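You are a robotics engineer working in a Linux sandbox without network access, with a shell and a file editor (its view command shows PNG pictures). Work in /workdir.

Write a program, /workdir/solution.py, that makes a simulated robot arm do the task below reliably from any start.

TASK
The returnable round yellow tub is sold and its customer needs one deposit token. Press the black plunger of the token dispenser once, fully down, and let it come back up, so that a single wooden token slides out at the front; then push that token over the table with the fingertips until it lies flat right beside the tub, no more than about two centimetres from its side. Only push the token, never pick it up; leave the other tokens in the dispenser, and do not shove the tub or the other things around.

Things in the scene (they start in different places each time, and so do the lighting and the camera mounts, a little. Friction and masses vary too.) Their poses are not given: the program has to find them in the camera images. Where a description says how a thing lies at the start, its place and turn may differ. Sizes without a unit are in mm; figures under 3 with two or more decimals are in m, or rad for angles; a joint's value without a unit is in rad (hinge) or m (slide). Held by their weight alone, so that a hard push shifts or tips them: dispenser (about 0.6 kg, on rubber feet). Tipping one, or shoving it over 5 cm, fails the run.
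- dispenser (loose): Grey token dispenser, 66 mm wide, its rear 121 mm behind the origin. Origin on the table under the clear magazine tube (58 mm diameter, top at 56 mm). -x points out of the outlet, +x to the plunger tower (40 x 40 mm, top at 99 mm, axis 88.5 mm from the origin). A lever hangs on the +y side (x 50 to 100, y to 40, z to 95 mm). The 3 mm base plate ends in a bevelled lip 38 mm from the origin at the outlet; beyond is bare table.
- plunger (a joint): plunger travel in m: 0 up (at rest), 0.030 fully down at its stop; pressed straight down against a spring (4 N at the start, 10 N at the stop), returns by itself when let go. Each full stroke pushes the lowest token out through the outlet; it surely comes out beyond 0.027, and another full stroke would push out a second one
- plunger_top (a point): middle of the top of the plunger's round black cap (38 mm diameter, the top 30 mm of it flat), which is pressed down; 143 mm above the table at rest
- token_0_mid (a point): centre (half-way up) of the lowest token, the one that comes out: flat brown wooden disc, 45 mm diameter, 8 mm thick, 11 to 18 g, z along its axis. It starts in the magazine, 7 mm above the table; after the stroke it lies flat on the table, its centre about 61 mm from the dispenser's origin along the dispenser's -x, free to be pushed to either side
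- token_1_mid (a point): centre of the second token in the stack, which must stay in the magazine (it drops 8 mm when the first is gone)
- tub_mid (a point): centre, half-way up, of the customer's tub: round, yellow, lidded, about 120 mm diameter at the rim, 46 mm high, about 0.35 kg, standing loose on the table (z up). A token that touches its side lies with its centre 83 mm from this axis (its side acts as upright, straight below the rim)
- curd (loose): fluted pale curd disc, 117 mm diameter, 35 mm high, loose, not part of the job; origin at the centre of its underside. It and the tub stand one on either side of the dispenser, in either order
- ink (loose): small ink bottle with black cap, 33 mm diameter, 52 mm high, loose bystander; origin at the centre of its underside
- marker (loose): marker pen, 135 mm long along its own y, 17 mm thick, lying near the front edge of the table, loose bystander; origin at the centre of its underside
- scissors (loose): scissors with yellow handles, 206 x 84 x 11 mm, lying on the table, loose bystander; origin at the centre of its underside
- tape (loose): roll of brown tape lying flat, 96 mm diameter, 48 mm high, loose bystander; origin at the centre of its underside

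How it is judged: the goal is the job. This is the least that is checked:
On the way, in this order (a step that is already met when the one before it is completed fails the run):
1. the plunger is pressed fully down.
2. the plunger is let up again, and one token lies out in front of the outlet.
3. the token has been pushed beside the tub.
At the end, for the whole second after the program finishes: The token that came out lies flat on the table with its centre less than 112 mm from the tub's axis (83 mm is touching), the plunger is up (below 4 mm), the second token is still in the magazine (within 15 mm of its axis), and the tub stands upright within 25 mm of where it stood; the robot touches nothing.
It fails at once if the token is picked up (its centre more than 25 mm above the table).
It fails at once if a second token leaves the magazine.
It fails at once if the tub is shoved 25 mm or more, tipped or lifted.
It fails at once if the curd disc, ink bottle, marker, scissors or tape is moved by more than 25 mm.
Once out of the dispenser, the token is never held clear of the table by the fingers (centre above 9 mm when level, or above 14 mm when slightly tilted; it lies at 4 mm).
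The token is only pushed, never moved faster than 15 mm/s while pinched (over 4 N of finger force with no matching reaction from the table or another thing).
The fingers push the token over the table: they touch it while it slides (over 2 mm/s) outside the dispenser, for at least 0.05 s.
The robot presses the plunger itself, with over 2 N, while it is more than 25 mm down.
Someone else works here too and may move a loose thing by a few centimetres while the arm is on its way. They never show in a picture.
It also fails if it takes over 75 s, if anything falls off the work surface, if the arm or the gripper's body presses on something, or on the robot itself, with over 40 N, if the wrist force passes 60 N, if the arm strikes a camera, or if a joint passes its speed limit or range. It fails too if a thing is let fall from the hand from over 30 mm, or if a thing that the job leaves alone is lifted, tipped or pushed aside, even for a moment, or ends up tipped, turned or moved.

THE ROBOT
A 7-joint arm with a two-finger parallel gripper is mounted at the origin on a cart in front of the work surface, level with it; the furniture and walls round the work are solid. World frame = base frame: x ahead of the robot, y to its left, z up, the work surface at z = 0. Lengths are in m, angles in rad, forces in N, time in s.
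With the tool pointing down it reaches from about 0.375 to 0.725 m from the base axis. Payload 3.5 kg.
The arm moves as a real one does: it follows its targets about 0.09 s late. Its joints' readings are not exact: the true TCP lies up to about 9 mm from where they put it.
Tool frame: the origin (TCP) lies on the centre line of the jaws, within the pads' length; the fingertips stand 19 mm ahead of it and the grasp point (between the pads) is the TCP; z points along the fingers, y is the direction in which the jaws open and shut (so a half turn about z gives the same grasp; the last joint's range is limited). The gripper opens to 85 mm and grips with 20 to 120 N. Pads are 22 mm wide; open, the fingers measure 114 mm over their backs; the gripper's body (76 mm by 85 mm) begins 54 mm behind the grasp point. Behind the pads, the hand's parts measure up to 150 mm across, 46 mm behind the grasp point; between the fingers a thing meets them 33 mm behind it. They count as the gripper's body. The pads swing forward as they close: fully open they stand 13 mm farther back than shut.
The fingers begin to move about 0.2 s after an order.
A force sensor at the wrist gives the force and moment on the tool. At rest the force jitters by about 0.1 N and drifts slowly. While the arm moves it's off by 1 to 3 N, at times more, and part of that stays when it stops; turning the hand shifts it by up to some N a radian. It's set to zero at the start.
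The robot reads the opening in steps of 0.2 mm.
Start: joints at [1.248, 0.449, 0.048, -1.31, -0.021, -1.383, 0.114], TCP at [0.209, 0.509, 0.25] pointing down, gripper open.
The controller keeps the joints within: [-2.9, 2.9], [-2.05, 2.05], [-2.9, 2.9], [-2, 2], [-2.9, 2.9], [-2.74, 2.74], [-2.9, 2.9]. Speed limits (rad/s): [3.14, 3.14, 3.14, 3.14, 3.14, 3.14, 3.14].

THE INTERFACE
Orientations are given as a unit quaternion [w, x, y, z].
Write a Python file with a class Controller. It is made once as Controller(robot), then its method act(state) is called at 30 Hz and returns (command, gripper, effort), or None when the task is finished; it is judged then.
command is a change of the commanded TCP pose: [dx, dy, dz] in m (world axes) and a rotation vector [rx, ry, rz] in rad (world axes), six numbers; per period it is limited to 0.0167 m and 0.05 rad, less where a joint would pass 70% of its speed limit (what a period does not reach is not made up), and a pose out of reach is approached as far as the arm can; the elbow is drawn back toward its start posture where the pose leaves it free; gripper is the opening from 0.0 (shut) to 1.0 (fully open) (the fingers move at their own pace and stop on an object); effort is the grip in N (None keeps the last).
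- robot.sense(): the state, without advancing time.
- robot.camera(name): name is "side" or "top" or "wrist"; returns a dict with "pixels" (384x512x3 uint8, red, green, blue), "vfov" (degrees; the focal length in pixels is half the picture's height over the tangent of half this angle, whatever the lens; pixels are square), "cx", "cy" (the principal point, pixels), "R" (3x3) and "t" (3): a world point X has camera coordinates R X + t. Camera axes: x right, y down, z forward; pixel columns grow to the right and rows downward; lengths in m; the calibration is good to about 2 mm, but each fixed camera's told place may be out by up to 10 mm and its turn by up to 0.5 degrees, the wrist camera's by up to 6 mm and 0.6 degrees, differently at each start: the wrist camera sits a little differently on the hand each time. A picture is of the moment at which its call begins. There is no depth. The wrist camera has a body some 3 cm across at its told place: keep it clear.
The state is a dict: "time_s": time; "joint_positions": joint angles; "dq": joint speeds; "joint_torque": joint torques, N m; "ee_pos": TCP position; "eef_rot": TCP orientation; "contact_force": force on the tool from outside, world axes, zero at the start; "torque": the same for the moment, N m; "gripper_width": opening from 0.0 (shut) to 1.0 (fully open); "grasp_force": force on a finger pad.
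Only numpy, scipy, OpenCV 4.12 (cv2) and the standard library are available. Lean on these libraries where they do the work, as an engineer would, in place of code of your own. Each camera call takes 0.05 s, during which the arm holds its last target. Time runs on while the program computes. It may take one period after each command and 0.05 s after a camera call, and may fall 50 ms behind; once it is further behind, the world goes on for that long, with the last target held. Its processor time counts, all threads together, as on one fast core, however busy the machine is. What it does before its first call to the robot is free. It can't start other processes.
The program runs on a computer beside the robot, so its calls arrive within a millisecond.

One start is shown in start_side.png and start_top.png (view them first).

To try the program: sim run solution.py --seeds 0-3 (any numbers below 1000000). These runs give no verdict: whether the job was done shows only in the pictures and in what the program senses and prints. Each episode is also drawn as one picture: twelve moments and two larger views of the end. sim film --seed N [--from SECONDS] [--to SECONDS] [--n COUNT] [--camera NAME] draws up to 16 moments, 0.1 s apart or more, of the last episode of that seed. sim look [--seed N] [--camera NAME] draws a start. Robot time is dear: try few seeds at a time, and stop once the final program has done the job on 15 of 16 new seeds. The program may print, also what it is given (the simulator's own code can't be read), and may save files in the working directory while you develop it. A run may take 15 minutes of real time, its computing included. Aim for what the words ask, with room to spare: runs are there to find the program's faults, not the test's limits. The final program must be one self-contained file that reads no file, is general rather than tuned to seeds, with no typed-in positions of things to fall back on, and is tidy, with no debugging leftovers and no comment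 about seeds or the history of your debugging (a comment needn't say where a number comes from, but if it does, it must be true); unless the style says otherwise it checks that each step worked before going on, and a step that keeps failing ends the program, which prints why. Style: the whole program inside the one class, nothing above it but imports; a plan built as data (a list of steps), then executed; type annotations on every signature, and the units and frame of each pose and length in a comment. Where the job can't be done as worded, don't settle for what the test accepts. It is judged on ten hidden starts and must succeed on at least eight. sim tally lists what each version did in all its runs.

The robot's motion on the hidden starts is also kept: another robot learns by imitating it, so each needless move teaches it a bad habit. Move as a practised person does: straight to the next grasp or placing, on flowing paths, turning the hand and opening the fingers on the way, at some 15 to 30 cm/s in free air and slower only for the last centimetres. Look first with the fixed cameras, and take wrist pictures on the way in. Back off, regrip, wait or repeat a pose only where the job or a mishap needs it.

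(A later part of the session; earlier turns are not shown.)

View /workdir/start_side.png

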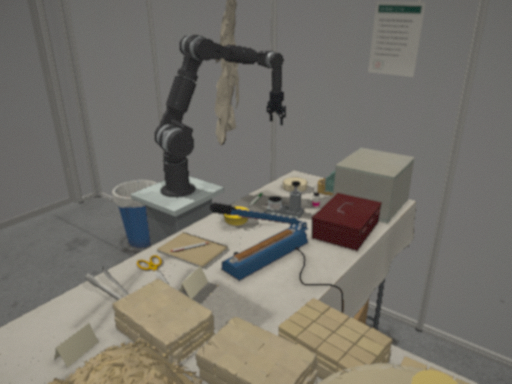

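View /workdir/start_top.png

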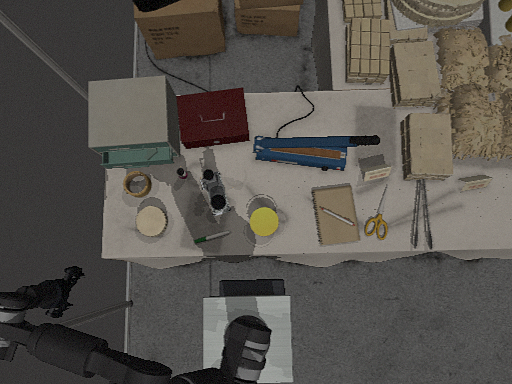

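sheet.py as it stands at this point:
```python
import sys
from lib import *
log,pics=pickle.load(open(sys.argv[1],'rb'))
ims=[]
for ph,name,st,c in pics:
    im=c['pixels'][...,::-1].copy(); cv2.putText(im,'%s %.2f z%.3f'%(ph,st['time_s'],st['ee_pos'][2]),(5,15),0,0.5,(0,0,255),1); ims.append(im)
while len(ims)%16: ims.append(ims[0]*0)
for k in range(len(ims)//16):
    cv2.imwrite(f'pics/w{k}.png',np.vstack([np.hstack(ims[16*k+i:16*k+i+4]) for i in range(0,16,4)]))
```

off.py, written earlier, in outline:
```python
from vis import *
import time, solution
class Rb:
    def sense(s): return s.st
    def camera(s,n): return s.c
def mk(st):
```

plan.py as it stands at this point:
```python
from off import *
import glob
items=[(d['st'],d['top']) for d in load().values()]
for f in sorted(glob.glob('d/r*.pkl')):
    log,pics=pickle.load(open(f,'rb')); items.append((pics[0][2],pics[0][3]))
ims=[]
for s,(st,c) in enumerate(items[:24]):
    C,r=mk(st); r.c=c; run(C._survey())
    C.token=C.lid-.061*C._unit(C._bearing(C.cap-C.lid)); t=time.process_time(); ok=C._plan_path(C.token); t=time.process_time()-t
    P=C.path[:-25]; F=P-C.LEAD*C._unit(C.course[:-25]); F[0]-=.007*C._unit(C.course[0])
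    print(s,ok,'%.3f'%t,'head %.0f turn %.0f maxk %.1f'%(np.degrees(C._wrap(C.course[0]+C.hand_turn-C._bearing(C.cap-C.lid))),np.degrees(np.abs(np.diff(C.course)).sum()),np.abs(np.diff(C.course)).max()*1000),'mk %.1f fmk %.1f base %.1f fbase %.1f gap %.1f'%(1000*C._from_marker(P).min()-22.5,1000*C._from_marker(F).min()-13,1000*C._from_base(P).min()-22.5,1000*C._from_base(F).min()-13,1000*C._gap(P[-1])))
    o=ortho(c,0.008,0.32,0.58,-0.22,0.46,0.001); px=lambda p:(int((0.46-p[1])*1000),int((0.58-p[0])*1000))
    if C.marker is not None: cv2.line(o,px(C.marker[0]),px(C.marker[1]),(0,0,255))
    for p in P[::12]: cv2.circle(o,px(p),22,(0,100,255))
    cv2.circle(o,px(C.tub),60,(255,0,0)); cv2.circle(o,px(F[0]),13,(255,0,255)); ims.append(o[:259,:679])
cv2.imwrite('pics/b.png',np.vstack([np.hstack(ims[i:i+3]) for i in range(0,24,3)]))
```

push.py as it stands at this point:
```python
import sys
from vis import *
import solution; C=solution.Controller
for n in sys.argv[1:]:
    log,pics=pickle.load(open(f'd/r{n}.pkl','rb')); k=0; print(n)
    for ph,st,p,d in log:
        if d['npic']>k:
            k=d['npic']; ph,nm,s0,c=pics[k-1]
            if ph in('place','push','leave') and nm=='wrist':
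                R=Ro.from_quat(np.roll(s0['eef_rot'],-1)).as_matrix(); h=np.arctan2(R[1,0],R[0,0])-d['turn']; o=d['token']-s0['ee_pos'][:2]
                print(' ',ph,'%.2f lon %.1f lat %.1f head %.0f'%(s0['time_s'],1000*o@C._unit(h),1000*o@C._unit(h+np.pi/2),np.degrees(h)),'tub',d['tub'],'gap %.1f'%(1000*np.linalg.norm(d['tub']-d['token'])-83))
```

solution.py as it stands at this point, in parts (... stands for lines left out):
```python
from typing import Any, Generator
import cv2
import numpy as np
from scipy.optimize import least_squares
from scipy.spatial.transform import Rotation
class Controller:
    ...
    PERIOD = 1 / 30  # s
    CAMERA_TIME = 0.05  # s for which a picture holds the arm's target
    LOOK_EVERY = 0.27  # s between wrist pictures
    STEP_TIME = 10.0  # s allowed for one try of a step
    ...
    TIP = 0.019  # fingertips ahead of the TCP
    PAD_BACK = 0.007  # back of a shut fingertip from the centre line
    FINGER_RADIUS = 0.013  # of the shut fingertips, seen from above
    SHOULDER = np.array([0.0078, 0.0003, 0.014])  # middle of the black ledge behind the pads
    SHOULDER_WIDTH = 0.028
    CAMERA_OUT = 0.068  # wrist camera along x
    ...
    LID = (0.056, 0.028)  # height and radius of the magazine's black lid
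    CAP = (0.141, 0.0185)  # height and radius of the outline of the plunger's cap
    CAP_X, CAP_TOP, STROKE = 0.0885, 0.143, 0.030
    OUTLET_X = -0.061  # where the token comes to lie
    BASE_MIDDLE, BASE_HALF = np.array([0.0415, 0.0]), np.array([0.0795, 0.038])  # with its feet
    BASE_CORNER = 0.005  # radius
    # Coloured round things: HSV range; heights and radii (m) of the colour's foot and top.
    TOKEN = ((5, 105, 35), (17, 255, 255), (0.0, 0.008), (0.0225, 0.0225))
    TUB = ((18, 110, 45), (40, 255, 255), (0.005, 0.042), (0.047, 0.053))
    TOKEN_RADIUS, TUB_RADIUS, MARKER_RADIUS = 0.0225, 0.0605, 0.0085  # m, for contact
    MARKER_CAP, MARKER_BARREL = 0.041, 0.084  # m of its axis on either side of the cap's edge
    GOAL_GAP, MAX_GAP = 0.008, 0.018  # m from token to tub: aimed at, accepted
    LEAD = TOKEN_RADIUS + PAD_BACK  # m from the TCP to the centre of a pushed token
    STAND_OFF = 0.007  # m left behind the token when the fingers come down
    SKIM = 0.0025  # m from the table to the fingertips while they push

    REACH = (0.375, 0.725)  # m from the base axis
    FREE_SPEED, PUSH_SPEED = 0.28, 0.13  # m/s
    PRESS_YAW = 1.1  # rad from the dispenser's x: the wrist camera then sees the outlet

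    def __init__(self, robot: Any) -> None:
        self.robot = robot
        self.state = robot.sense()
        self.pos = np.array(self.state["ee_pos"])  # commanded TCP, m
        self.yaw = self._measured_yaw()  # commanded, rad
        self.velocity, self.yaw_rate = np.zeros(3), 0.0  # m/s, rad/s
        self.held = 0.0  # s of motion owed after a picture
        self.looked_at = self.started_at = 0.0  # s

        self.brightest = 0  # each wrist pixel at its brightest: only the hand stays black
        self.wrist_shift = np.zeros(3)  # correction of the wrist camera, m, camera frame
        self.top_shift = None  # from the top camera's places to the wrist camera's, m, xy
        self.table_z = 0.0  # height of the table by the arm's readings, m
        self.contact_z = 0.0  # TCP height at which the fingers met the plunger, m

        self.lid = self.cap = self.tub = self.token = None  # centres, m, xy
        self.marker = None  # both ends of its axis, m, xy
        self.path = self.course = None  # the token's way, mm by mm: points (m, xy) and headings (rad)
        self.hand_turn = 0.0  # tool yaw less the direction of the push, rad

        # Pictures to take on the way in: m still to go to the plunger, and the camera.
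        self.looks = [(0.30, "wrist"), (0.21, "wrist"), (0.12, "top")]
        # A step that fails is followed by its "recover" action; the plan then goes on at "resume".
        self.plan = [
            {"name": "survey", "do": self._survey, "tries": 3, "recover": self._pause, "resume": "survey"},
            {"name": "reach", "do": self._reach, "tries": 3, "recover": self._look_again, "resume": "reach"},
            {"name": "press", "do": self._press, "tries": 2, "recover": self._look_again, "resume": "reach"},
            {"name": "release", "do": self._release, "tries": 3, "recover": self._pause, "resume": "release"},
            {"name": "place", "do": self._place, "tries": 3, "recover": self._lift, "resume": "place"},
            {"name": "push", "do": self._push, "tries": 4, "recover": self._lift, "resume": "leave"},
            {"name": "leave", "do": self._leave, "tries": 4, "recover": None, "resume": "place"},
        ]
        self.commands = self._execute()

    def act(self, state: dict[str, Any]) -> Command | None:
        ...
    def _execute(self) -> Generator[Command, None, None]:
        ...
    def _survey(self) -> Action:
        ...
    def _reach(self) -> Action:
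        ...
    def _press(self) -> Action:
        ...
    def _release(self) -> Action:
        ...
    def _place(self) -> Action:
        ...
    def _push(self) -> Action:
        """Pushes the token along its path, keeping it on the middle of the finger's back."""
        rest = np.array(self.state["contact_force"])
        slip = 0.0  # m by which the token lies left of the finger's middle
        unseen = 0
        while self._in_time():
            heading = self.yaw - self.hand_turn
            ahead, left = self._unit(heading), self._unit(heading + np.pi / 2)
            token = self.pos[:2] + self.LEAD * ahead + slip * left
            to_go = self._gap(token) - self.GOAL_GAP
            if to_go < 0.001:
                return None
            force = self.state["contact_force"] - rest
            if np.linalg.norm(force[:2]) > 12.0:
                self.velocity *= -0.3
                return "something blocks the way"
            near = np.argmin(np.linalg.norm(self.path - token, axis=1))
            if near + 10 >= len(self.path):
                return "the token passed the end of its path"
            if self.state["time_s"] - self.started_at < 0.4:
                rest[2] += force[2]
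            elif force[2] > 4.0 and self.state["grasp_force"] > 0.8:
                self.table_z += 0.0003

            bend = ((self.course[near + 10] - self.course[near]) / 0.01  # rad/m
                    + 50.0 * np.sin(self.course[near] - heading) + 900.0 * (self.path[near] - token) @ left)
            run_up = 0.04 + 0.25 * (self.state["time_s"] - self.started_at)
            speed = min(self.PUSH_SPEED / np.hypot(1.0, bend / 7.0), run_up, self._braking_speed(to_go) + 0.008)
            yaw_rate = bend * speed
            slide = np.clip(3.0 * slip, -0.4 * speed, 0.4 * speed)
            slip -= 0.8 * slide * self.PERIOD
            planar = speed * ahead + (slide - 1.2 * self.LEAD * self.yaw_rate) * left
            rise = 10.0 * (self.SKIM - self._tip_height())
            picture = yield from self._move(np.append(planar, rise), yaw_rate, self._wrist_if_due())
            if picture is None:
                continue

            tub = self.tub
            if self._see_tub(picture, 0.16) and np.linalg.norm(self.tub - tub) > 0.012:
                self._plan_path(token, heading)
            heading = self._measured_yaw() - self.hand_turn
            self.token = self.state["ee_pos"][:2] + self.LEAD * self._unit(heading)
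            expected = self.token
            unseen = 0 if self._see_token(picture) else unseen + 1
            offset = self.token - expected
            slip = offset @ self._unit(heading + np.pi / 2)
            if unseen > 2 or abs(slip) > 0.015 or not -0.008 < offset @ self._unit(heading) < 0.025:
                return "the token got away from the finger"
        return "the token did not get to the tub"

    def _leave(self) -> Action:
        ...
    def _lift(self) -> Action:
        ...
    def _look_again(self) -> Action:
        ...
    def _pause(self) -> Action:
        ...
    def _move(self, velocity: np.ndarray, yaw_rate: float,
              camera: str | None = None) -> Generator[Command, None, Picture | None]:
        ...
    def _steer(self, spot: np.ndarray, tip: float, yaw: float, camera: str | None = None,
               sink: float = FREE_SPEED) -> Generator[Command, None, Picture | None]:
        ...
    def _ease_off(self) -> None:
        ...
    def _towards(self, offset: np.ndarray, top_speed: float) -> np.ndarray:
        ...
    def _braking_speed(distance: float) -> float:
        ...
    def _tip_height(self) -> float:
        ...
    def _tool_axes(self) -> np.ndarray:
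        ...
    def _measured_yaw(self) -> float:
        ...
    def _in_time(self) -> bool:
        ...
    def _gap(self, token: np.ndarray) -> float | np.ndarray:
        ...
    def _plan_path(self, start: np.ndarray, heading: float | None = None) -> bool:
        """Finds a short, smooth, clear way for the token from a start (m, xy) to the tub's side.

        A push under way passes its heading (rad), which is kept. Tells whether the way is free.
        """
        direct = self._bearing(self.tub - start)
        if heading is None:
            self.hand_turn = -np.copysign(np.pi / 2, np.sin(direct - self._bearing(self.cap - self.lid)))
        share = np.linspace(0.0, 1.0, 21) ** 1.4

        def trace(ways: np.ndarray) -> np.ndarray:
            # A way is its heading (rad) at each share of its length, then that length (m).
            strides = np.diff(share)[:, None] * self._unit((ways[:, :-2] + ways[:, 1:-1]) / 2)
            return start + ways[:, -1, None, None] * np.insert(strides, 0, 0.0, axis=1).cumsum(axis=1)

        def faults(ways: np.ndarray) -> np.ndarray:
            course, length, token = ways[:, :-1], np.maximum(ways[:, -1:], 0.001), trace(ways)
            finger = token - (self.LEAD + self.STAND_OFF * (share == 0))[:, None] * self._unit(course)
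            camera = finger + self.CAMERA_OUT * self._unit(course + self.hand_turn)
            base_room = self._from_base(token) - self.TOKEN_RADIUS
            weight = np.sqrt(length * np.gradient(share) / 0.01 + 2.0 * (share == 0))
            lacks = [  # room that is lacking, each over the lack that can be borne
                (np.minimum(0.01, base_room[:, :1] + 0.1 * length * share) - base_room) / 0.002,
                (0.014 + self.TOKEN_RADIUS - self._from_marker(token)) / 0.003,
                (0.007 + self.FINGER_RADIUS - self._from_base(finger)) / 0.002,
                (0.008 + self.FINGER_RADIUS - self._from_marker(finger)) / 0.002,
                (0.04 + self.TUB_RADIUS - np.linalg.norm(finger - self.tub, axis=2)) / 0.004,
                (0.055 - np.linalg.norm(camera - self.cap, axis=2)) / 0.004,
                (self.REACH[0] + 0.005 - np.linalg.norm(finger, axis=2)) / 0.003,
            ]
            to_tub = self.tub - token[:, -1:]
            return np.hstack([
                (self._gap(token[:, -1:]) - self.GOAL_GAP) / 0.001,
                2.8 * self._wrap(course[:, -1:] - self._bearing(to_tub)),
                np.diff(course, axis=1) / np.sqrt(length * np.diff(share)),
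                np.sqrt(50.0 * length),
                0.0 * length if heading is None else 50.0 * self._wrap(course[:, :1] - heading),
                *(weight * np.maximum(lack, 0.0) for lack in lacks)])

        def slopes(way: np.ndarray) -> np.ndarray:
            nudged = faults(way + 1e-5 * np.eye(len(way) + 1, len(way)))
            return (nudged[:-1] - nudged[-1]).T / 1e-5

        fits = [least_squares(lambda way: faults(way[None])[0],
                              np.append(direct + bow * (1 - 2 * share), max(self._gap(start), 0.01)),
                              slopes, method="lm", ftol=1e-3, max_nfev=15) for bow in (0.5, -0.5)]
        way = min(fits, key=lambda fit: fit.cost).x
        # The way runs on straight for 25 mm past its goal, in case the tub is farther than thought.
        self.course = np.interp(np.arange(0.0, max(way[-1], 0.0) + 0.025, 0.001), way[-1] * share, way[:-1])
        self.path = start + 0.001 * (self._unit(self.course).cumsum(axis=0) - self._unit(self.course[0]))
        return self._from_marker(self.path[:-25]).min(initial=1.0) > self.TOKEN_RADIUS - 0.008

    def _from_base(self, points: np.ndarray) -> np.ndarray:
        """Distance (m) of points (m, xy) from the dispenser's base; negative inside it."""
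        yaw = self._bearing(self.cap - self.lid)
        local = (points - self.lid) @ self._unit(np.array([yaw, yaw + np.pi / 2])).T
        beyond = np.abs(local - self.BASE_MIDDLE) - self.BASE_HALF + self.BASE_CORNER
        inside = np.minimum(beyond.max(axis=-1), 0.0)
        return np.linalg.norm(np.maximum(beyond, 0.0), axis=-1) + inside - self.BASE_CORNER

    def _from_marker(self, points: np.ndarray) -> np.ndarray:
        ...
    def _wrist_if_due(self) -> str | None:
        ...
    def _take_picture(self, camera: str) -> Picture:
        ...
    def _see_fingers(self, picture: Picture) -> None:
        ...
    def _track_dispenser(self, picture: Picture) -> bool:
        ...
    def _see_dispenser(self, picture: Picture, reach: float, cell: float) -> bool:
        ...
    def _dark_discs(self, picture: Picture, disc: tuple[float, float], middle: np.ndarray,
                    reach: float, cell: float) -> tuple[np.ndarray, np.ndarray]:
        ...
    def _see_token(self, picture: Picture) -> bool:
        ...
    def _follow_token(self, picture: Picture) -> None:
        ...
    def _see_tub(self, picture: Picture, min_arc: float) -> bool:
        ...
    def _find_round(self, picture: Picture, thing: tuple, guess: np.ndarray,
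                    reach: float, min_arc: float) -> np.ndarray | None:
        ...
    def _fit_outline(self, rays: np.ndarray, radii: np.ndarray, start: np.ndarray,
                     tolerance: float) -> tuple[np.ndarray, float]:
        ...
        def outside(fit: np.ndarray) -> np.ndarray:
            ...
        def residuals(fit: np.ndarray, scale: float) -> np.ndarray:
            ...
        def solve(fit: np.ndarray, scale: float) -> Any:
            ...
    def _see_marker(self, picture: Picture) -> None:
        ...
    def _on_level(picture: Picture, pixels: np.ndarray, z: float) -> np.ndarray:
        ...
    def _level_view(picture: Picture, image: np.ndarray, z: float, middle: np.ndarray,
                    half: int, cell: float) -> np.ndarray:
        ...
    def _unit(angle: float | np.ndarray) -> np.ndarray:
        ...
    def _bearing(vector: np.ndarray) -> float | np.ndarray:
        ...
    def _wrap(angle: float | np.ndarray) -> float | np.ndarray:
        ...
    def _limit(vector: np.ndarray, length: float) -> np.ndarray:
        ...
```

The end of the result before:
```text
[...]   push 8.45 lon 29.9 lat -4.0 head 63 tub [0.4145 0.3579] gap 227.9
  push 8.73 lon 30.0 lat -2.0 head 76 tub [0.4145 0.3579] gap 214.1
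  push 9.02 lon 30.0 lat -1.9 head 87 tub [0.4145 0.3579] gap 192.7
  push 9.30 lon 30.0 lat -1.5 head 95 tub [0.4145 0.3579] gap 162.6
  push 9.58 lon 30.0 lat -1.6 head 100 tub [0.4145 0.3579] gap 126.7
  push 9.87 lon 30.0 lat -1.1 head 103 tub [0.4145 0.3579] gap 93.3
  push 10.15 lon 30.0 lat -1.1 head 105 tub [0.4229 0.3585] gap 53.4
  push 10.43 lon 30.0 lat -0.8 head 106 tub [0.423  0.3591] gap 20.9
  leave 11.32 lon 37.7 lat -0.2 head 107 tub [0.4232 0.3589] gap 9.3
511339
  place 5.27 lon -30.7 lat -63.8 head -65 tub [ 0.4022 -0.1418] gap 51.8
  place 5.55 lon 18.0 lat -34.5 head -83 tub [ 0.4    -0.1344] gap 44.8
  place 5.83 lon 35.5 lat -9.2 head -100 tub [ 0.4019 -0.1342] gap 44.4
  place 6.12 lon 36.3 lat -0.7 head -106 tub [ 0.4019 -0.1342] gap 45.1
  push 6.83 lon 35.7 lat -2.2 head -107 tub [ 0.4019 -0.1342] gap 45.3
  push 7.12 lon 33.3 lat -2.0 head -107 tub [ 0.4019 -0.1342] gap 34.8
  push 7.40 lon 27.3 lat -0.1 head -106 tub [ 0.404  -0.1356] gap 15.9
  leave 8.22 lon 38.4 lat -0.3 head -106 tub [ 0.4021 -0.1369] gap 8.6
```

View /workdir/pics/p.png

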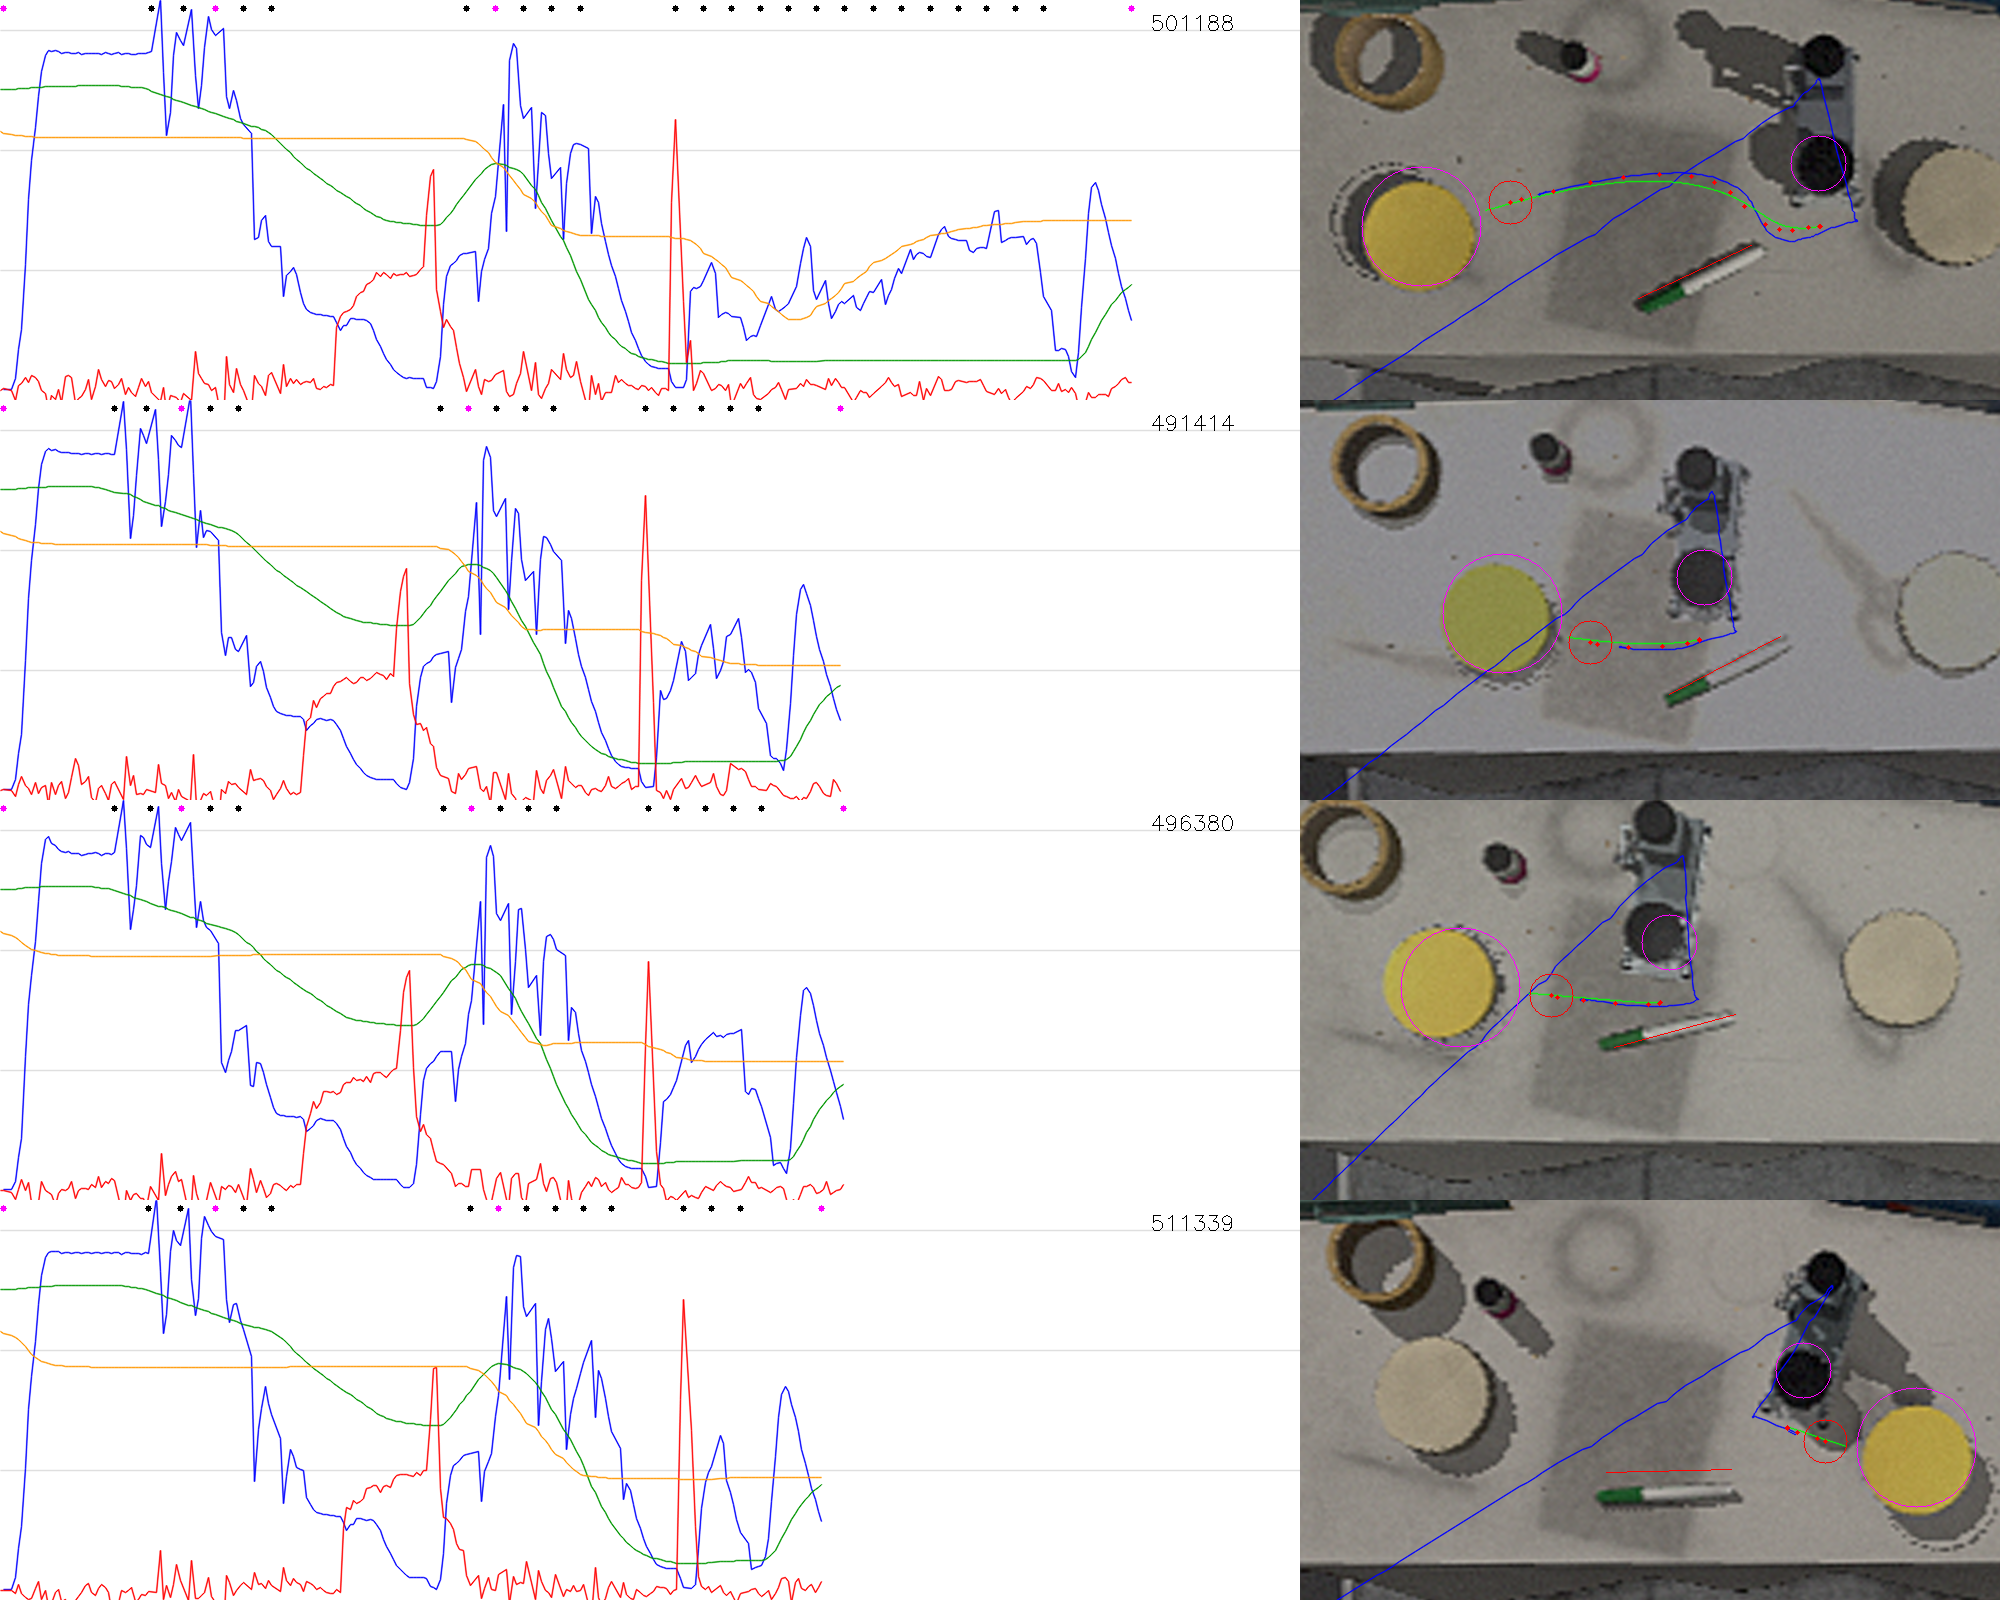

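```bash
cd /workdir; python3 sheet.py d/r501188.pkl; cat > drag.py <<'E'
from off import *
import glob
C=solution.Controller; A=[]
for f in glob.glob('d/r*.pkl'):
    log,pics=pickle.load(open(f,'rb')); k=0; L=[]
    for ph,st,p,d in log:
        if d['npic']>k:
            k=d['npic']; ph,nm,s0,c=pics[k-1]
            if ph=='push':
                R=Ro.from_quat(np.roll(s0['eef_rot'],-1)).as_matrix(); h=np.arctan2(R[1,0],R[0,0])-d['turn']; o=d['token']-s0['ee_pos'][:2]
                if o@C._unit(h)<0.032: L.append((h,d['token'],s0['ee_pos'][:2]))
    for (h0,t0,p0),(h1,t1,p1) in zip(L,L[1:]):
        n=C._unit((h0+h1)/2+np.pi/2); A.append((h1-h0,(t1-t0)@n,(p1-p0)@n,np.linalg.norm(t1-t0)))
A=np.array(A); print(A[abs(A[:,0])>.08]); print(np.linalg.lstsq(A[:,[0]],A[:,1])[:2],np.linalg.lstsq(A[:,[0]],A[:,2])[:2])
E
python3 drag.py
```

View /workdir/pics/w0.png

View /workdir/pics/b.png

```text
[[-0.1172  0.002   0.0056  0.0315]
 [-0.1376  0.0003  0.0033  0.0326]
 [-0.14    0.0024  0.0065  0.0282]
 [-0.2445  0.0025  0.0088  0.0123]
 [-0.2304  0.0023  0.0127  0.0155]
 [ 0.2038 -0.0034 -0.0099  0.0202]
 [ 0.2179 -0.0039 -0.0124  0.0185]
 [ 0.1932 -0.0026 -0.0085  0.024 ]
 [ 0.1434 -0.0028 -0.0076  0.0315]
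 [ 0.0866 -0.0015 -0.004   0.0365]
 [-0.1026  0.0023  0.0062  0.0333]
 [ 0.2083 -0.0027 -0.0082  0.0273]
 [ 0.1339 -0.0021 -0.0064  0.0234]]
(array([-0.0136]), array([0.])) (array([-0.0464]), array([0.]))
```

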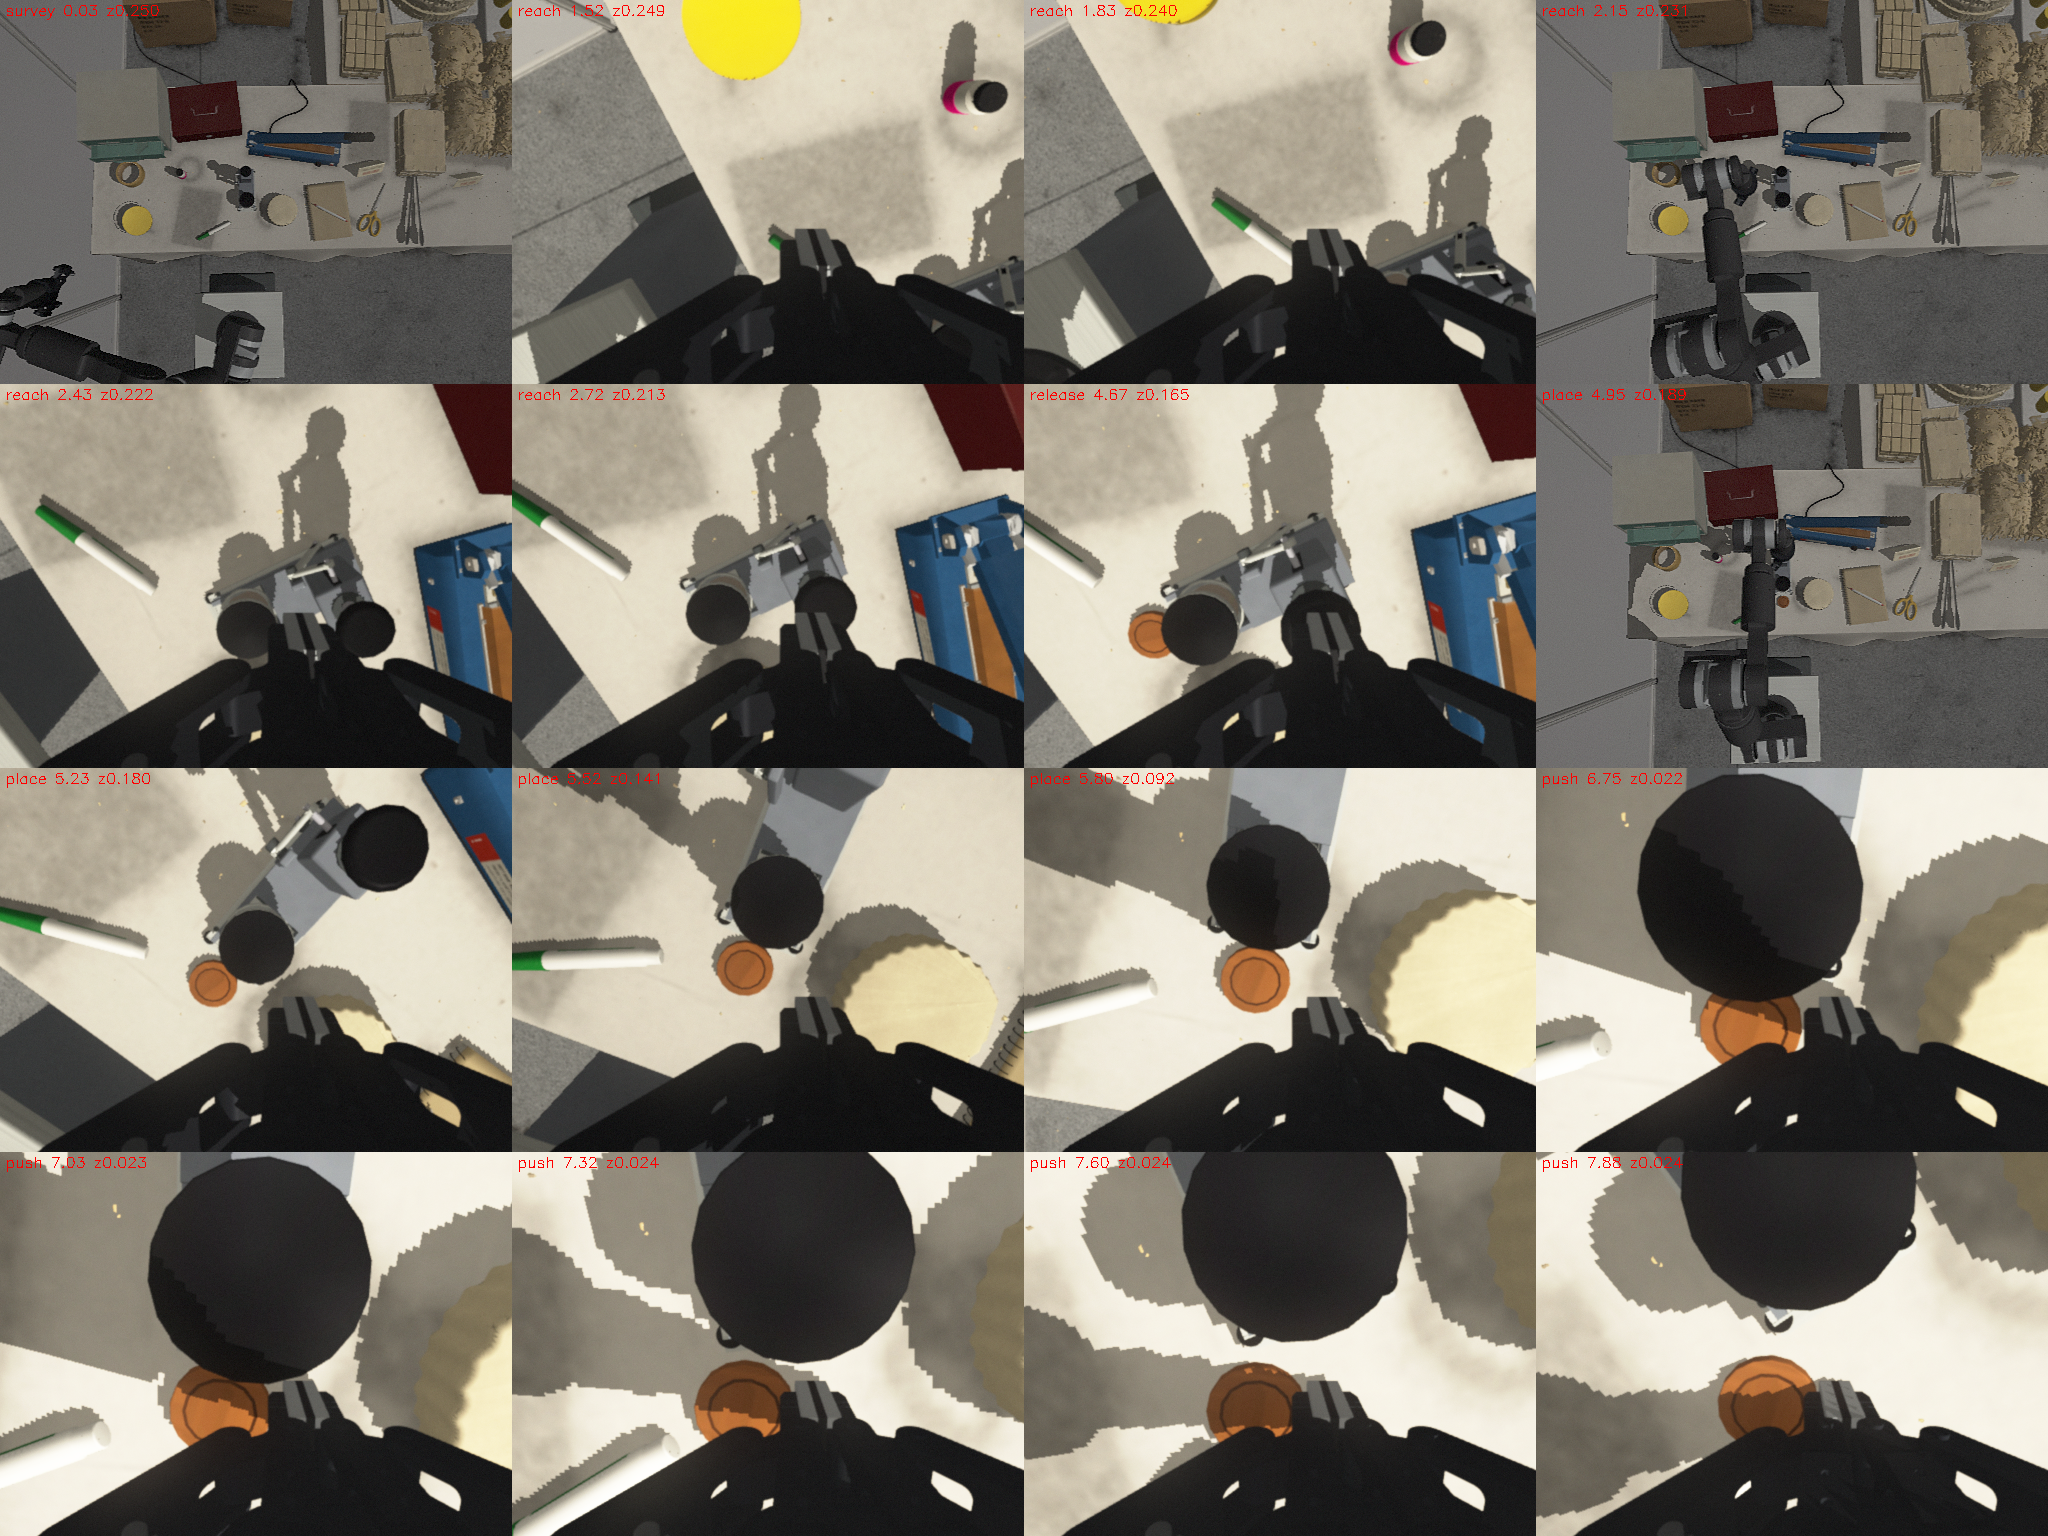

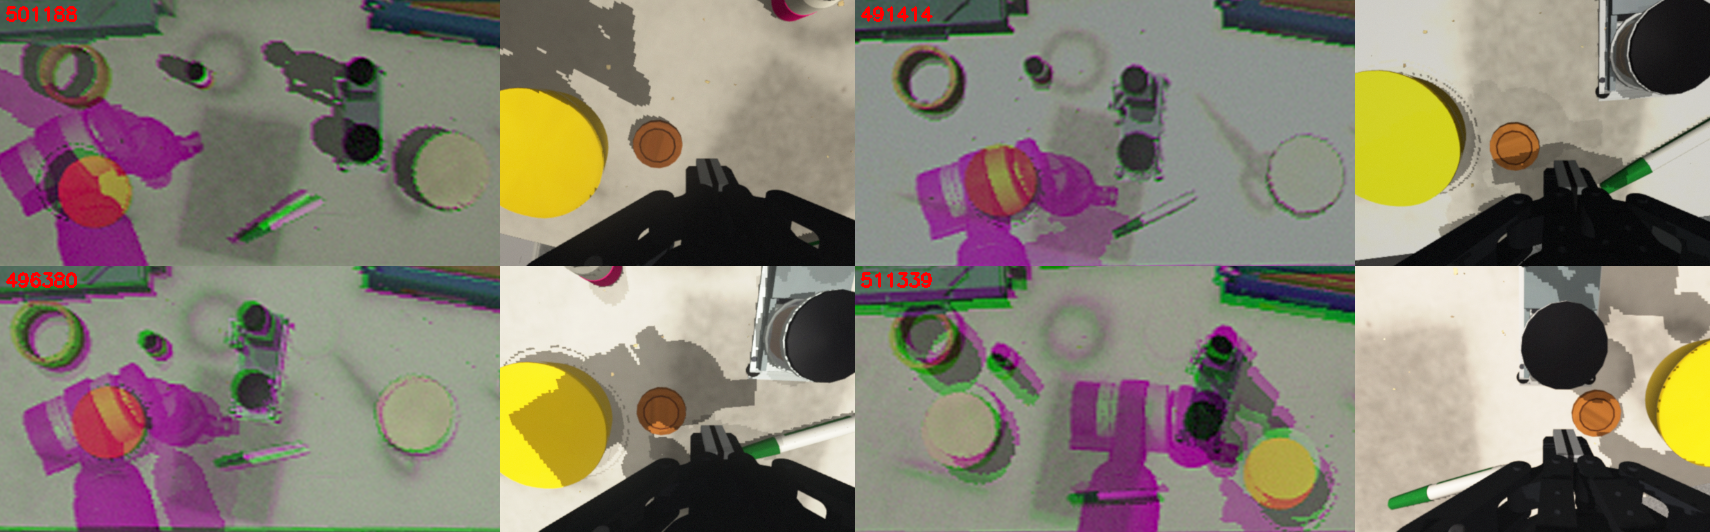

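```bash
cd /workdir; python3 - <<'E'
s=open('solution.py').read()
def rep(a,b):
    global s
    assert s.count(a)==1,a
    s=s.replace(a,b)
def block(a,b,new):
    global s
    i=s.index(a); j=s.index(b,i); s=s[:i]+new+s[j:]
rep('''    STAND_OFF =''','''    DRAG = 0.0135  # m that the finger drags the token outward for each rad that it turns
    STAND_OFF =''')
rep("points (m, xy) and headings (rad)","its places (m, xy), the push's headings (rad)")
rep("        self.path = self.course = None  # the token's way, mm by mm: its places (m, xy), the push's headings (rad)\n",
"        self.path = None  # places for the token to pass, one for each mm pushed, m, xy\n        self.course = None  # heading of the push at each of them, rad\n")
block('''        def trace(''','''        def faults''','')
rep('''            course, length, token = ways[:, :-1], np.maximum(ways[:, -1:], 0.001), trace(ways)
''','''            # A way is the push's heading (rad) at each share of its length, then that length (m).
            course, length = ways[:, :-1], np.maximum(ways[:, -1:], 0.001)
            token = self._trace(start, course, length * share)
''')
rep('''            base_room = self._from_base(token) - self.TOKEN_RADIUS
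''','''            base_room = self._from_base(token) - self.TOKEN_RADIUS
            marker_room = self._from_marker(token) - self.TOKEN_RADIUS
''')
rep('''                (np.minimum(0.01, base_room[:, :1] + 0.1 * length * share) - base_room) / 0.002,
                (0.014 + self.TOKEN_RADIUS - self._from_marker(token)) / 0.003,
''','''                (np.minimum(0.008, base_room[:, :1] + 0.08 * length * share) - base_room) / 0.0025,
                (np.minimum(0.0, base_room[:, :1]) - base_room) / 0.001,
                (0.014 - marker_room) / 0.004,
                (0.005 - marker_room) / 0.001,
''')
block('''        self.course = np.interp(''','''        return self._from_marker(self.path''','''        pushed = np.arange(0.0, max(way[-1], 0.0) + 0.025, 0.001)
        self.course = np.interp(pushed, way[-1] * share, way[:-1])
        self.path = self._trace(start, self.course, pushed)
''')
rep('''    def _from_base(self''','''    def _trace(self, start: np.ndarray, course: np.ndarray, pushed: np.ndarray) -> np.ndarray:
        """Places (m, xy) of a token pushed from a start (m, xy) at headings (rad) for distances (m)."""
        mean = (course[..., 1:] + course[..., :-1]) / 2
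        strides = (np.diff(pushed)[..., None] * self._unit(mean)
                   - self.DRAG * np.diff(course)[..., None] * self._unit(mean + np.pi / 2))
        return start + np.insert(strides, 0, 0.0, axis=-2).cumsum(axis=-2)

    def _from_base(self''')
rep("(slide - 1.2 * self.LEAD * self.yaw_rate)","(slide - (self.LEAD + self.DRAG) * self.yaw_rate)")
rep("(self.course[near + 10] - self.course[near]) / 0.01 ","(self.course[near + 6] - self.course[near]) / 0.006 ")
rep("+ 50.0 * np.sin(self.course[near] - heading) + 900.0 *","+ 60.0 * np.sin(self.course[near] - heading) + 800.0 *")
rep('''            bend = ((self.course''','''            started = (token - self.path[0]) @ ahead > 0.0 or near > 0
            bend = started * ((self.course''')
rep('''                    + 60.0 * np.sin(self.course[near] - heading) + 800.0 * (self.path[near] - token) @ left)''','''                              + 60.0 * np.sin(self.course[near] - heading)
                              + 800.0 * (self.path[near] - token) @ left)''')
rep("started = (token - self.path[0]) @ ahead > 0.0 or near > 0\n            bend = started * (","bend = (near > 0) * (")
s=s.replace("                              + 60.0","                                 + 60.0").replace("                              + 800.0","                                 + 800.0")
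open('solution.py','w').write(s)
E
python3 plan.py; cat solution.py dev_tail.py > dev.py; sim run dev.py --seeds 20,3 2>&1 | grep -vE 'drawn|printed' | tee d/last.txt; sim tally | tail -2; python3 plot.py 501188 497933; python3 push.py 501188 497933
```

View /workdir/pics/p.png

```text
0 True 0.017 head 5 turn 13 maxk 1.8 mk 22.0 fmk 19.9 base 0.5 fbase 6.9 gap 8.1
1 True 0.010 head 4 turn 19 maxk 3.9 mk 47.1 fmk 53.8 base 0.5 fbase 7.9 gap 8.7
2 True 0.013 head 5 turn 4 maxk 1.1 mk 50.4 fmk 53.3 base 0.5 fbase 6.9 gap 8.3
3 True 0.018 head -3 turn 33 maxk 5.2 mk 28.4 fmk 34.5 base 0.5 fbase 8.0 gap 8.8
4 True 0.015 head -4 turn 13 maxk 2.8 mk 21.0 fmk 29.0 base 0.5 fbase 7.8 gap 8.4
5 True 0.010 head -4 turn 5 maxk 1.2 mk 30.4 fmk 39.2 base 0.5 fbase 7.5 gap 8.4
6 True 0.011 head 12 turn 16 maxk 3.7 mk 3.1 fmk 2.3 base 0.5 fbase 2.7 gap 9.0
7 True 0.010 head 5 turn 8 maxk 3.5 mk 92.3 fmk 92.3 base 0.5 fbase 6.7 gap 8.9
8 True 0.018 head 5 turn 4 maxk 0.8 mk 78.7 fmk 88.8 base 0.5 fbase 7.0 gap 8.6
9 True 0.009 head -4 turn 1 maxk 0.3 mk 36.4 fmk 45.1 base 0.5 fbase 7.4 gap 8.7
10 True 0.011 head -4 turn 23 maxk 4.3 mk 24.3 fmk 32.3 base 0.5 fbase 7.9 gap 8.6
11 True 0.010 head -4 turn 4 maxk 2.2 mk 48.3 fmk 47.0 base 0.5 fbase 7.7 gap 8.5
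12 True 0.014 head -4 turn 22 maxk 4.0 mk 56.5 fmk 65.2 base 0.5 fbase 7.9 gap 8.9
13 True 0.013 head 8 turn 4 maxk 1.8 mk 3.4 fmk 4.6 base 0.5 fbase 5.0 gap 9.0
14 True 0.017 head 4 turn 20 maxk 2.6 mk 24.4 fmk 33.0 base 0.5 fbase 7.7 gap 8.2
15 True 0.013 head 5 turn 36 maxk 4.1 mk 109.1 fmk 116.4 base 0.5 fbase 6.8 gap 8.1
16 True 0.015 head -5 turn 1 maxk 0.1 mk 29.1 fmk 38.7 base 0.5 fbase 7.2 gap 8.9
17 True 0.013 head -5 turn 2 maxk 1.0 mk 45.3 fmk 56.3 base 0.5 fbase 6.9 gap 8.6
18 True 0.013 head 12 turn 16 maxk 3.7 mk 3.3 fmk 2.5 base 0.5 fbase 2.8 gap 9.0
19 True 0.012 head -4 turn 7 maxk 1.2 mk 45.3 fmk 53.9 base 0.5 fbase 7.5 gap 8.9
20 True 0.014 head 5 turn 20 maxk 3.0 mk 56.7 fmk 68.0 base 0.5 fbase 6.8 gap 8.6
21 True 0.015 head 8 turn 4 maxk 1.4 mk 3.5 fmk 4.7 base 0.5 fbase 5.0 gap 8.8
22 True 0.010 head 4 turn 5 maxk 0.7 mk 88.9 fmk 97.9 base 0.5 fbase 7.4 gap 8.1
23 True 0.017 head 0 turn 94 maxk 19.9 mk 2.7 fmk 13.7 base -2.6 fbase 4.8 gap 9.1
seed 20: ran (12.52 s)
  peaks (forces smoothed over 0.04 s; joint_speed as a share of its limit): {'wrist_N': 18.44, 'joint_speed': 0.36}
    Done: the token lies 9 mm from the tub's side.
    ID 501188 | survey 0.0 | reach 2.9 | press 4.3 z5.0 | release 4.7 | place 6.8 z2.9 | push 10.4 z2.9 | leave 11.1
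    shifts [2.2 2.5 0. ] [2.5 4.5]
seed 3: ran (10.65 s)
  peaks (forces smoothed over 0.04 s; joint_speed as a share of its limit): {'wrist_N': 17.1, 'joint_speed': 0.48}
    Done: the token lies 9 mm from the tub's side.
    ID 497933 | survey 0.0 | reach 2.4 | press 3.8 z5.0 | release 4.2 | place 6.3 z3.1 | push 8.6 z3.1 | leave 9.2
    shifts [1.9 2.  0. ] [3.  5.5]
2 run
version 9, dev.py: 2 runs, on seeds 3,20; peak wrist force 18 N, highest fall 1 mm, largest shift of a thing to be left alone 8 mm
The program as it stands hasn't run.
501188
  place 5.23 lon 58.9 lat 37.7 head 132 tub [0.4145 0.3579] gap 315.5
  place 5.52 lon 37.1 lat 8.0 head 113 tub [0.4145 0.3579] gap 315.3
  place 5.80 lon 35.2 lat 0.1 head 97 tub [0.4145 0.3579] gap 315.6
  place 6.08 lon 36.2 lat -0.0 head 91 tub [0.4145 0.3579] gap 315.6
  push 6.80 lon 37.6 lat 1.0 head 90 tub [0.4145 0.3579] gap 315.4
  push 7.08 lon 35.2 lat 1.3 head 89 tub [0.4145 0.3579] gap 304.9
  push 7.37 lon 30.0 lat 0.6 head 76 tub [0.4145 0.3579] gap 293.0
  push 7.65 lon 29.9 lat 0.4 head 63 tub [0.4145 0.3579] gap 279.9
  push 7.93 lon 29.8 lat -2.9 head 56 tub [0.4145 0.3579] gap 256.3
  push 8.22 lon 29.9 lat -2.4 head 65 tub [0.4145 0.3579] gap 236.7
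  push 8.50 lon 30.0 lat -0.1 head 76 tub [0.4145 0.3579] gap 220.1
  push 8.78 lon 30.0 lat 0.9 head 86 tub [0.4145 0.3579] gap 195.4
  push 9.07 lon 30.0 lat 0.3 head 92 tub [0.4145 0.3579] gap 161.5
  push 9.35 lon 30.0 lat 0.4 head 98 tub [0.4145 0.3579] gap 130.4
  push 9.63 lon 30.0 lat -0.1 head 102 tub [0.4145 0.3579] gap 93.3
  push 9.92 lon 30.0 lat 0.0 head 104 tub [0.423  0.3585] gap 56.7
  push 10.20 lon 30.0 lat -0.3 head 106 tub [0.423  0.3591] gap 22.3
  leave 11.12 lon 37.7 lat 0.2 head 106 tub [0.4231 0.359 ] gap 9.2
497933
  place 4.77 lon -28.6 lat -63.4 head -47 tub [ 0.5508 -0.1493] gap 236.8
  place 5.05 lon 19.6 lat -32.1 head -65 tub [ 0.5508 -0.1493] gap 236.1
  place 5.33 lon 35.9 lat -7.7 head -82 tub [ 0.5508 -0.1493] gap 235.7
  place 5.62 lon 37.1 lat -1.3 head -88 tub [ 0.5508 -0.1493] gap 235.6
  push 6.30 lon 36.2 lat -1.1 head -89 tub [ 0.5508 -0.1493] gap 235.4
  push 6.58 lon 34.3 lat -0.8 head -88 tub [ 0.5508 -0.1493] gap 225.3
  push 6.87 lon 29.1 lat -1.0 head -81 tub [ 0.5508 -0.1493] gap 201.9
  push 7.15 lon 29.1 lat -0.5 head -73 tub [ 0.5508 -0.1493] gap 173.2
  push 7.43 lon 29.0 lat -0.1 head -67 tub [ 0.5508 -0.1493] gap 140.9
  push 7.72 lon 29.1 lat -0.6 head -63 tub [ 0.5508 -0.1493] gap 107.3
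  push 8.00 lon 29.1 lat -1.0 head -59 tub [ 0.5508 -0.1493] gap 72.1
  push 8.28 lon 29.2 lat -1.0 head -56 tub [ 0.5508 -0.1493] gap 36.5
  push 8.57 lon 29.1 lat -0.9 head -54 tub [ 0.5496 -0.149 ] gap 11.1
  leave 9.25 lon 37.1 lat -2.6 head -54 tub [ 0.5492 -0.1495] gap 8.8
```

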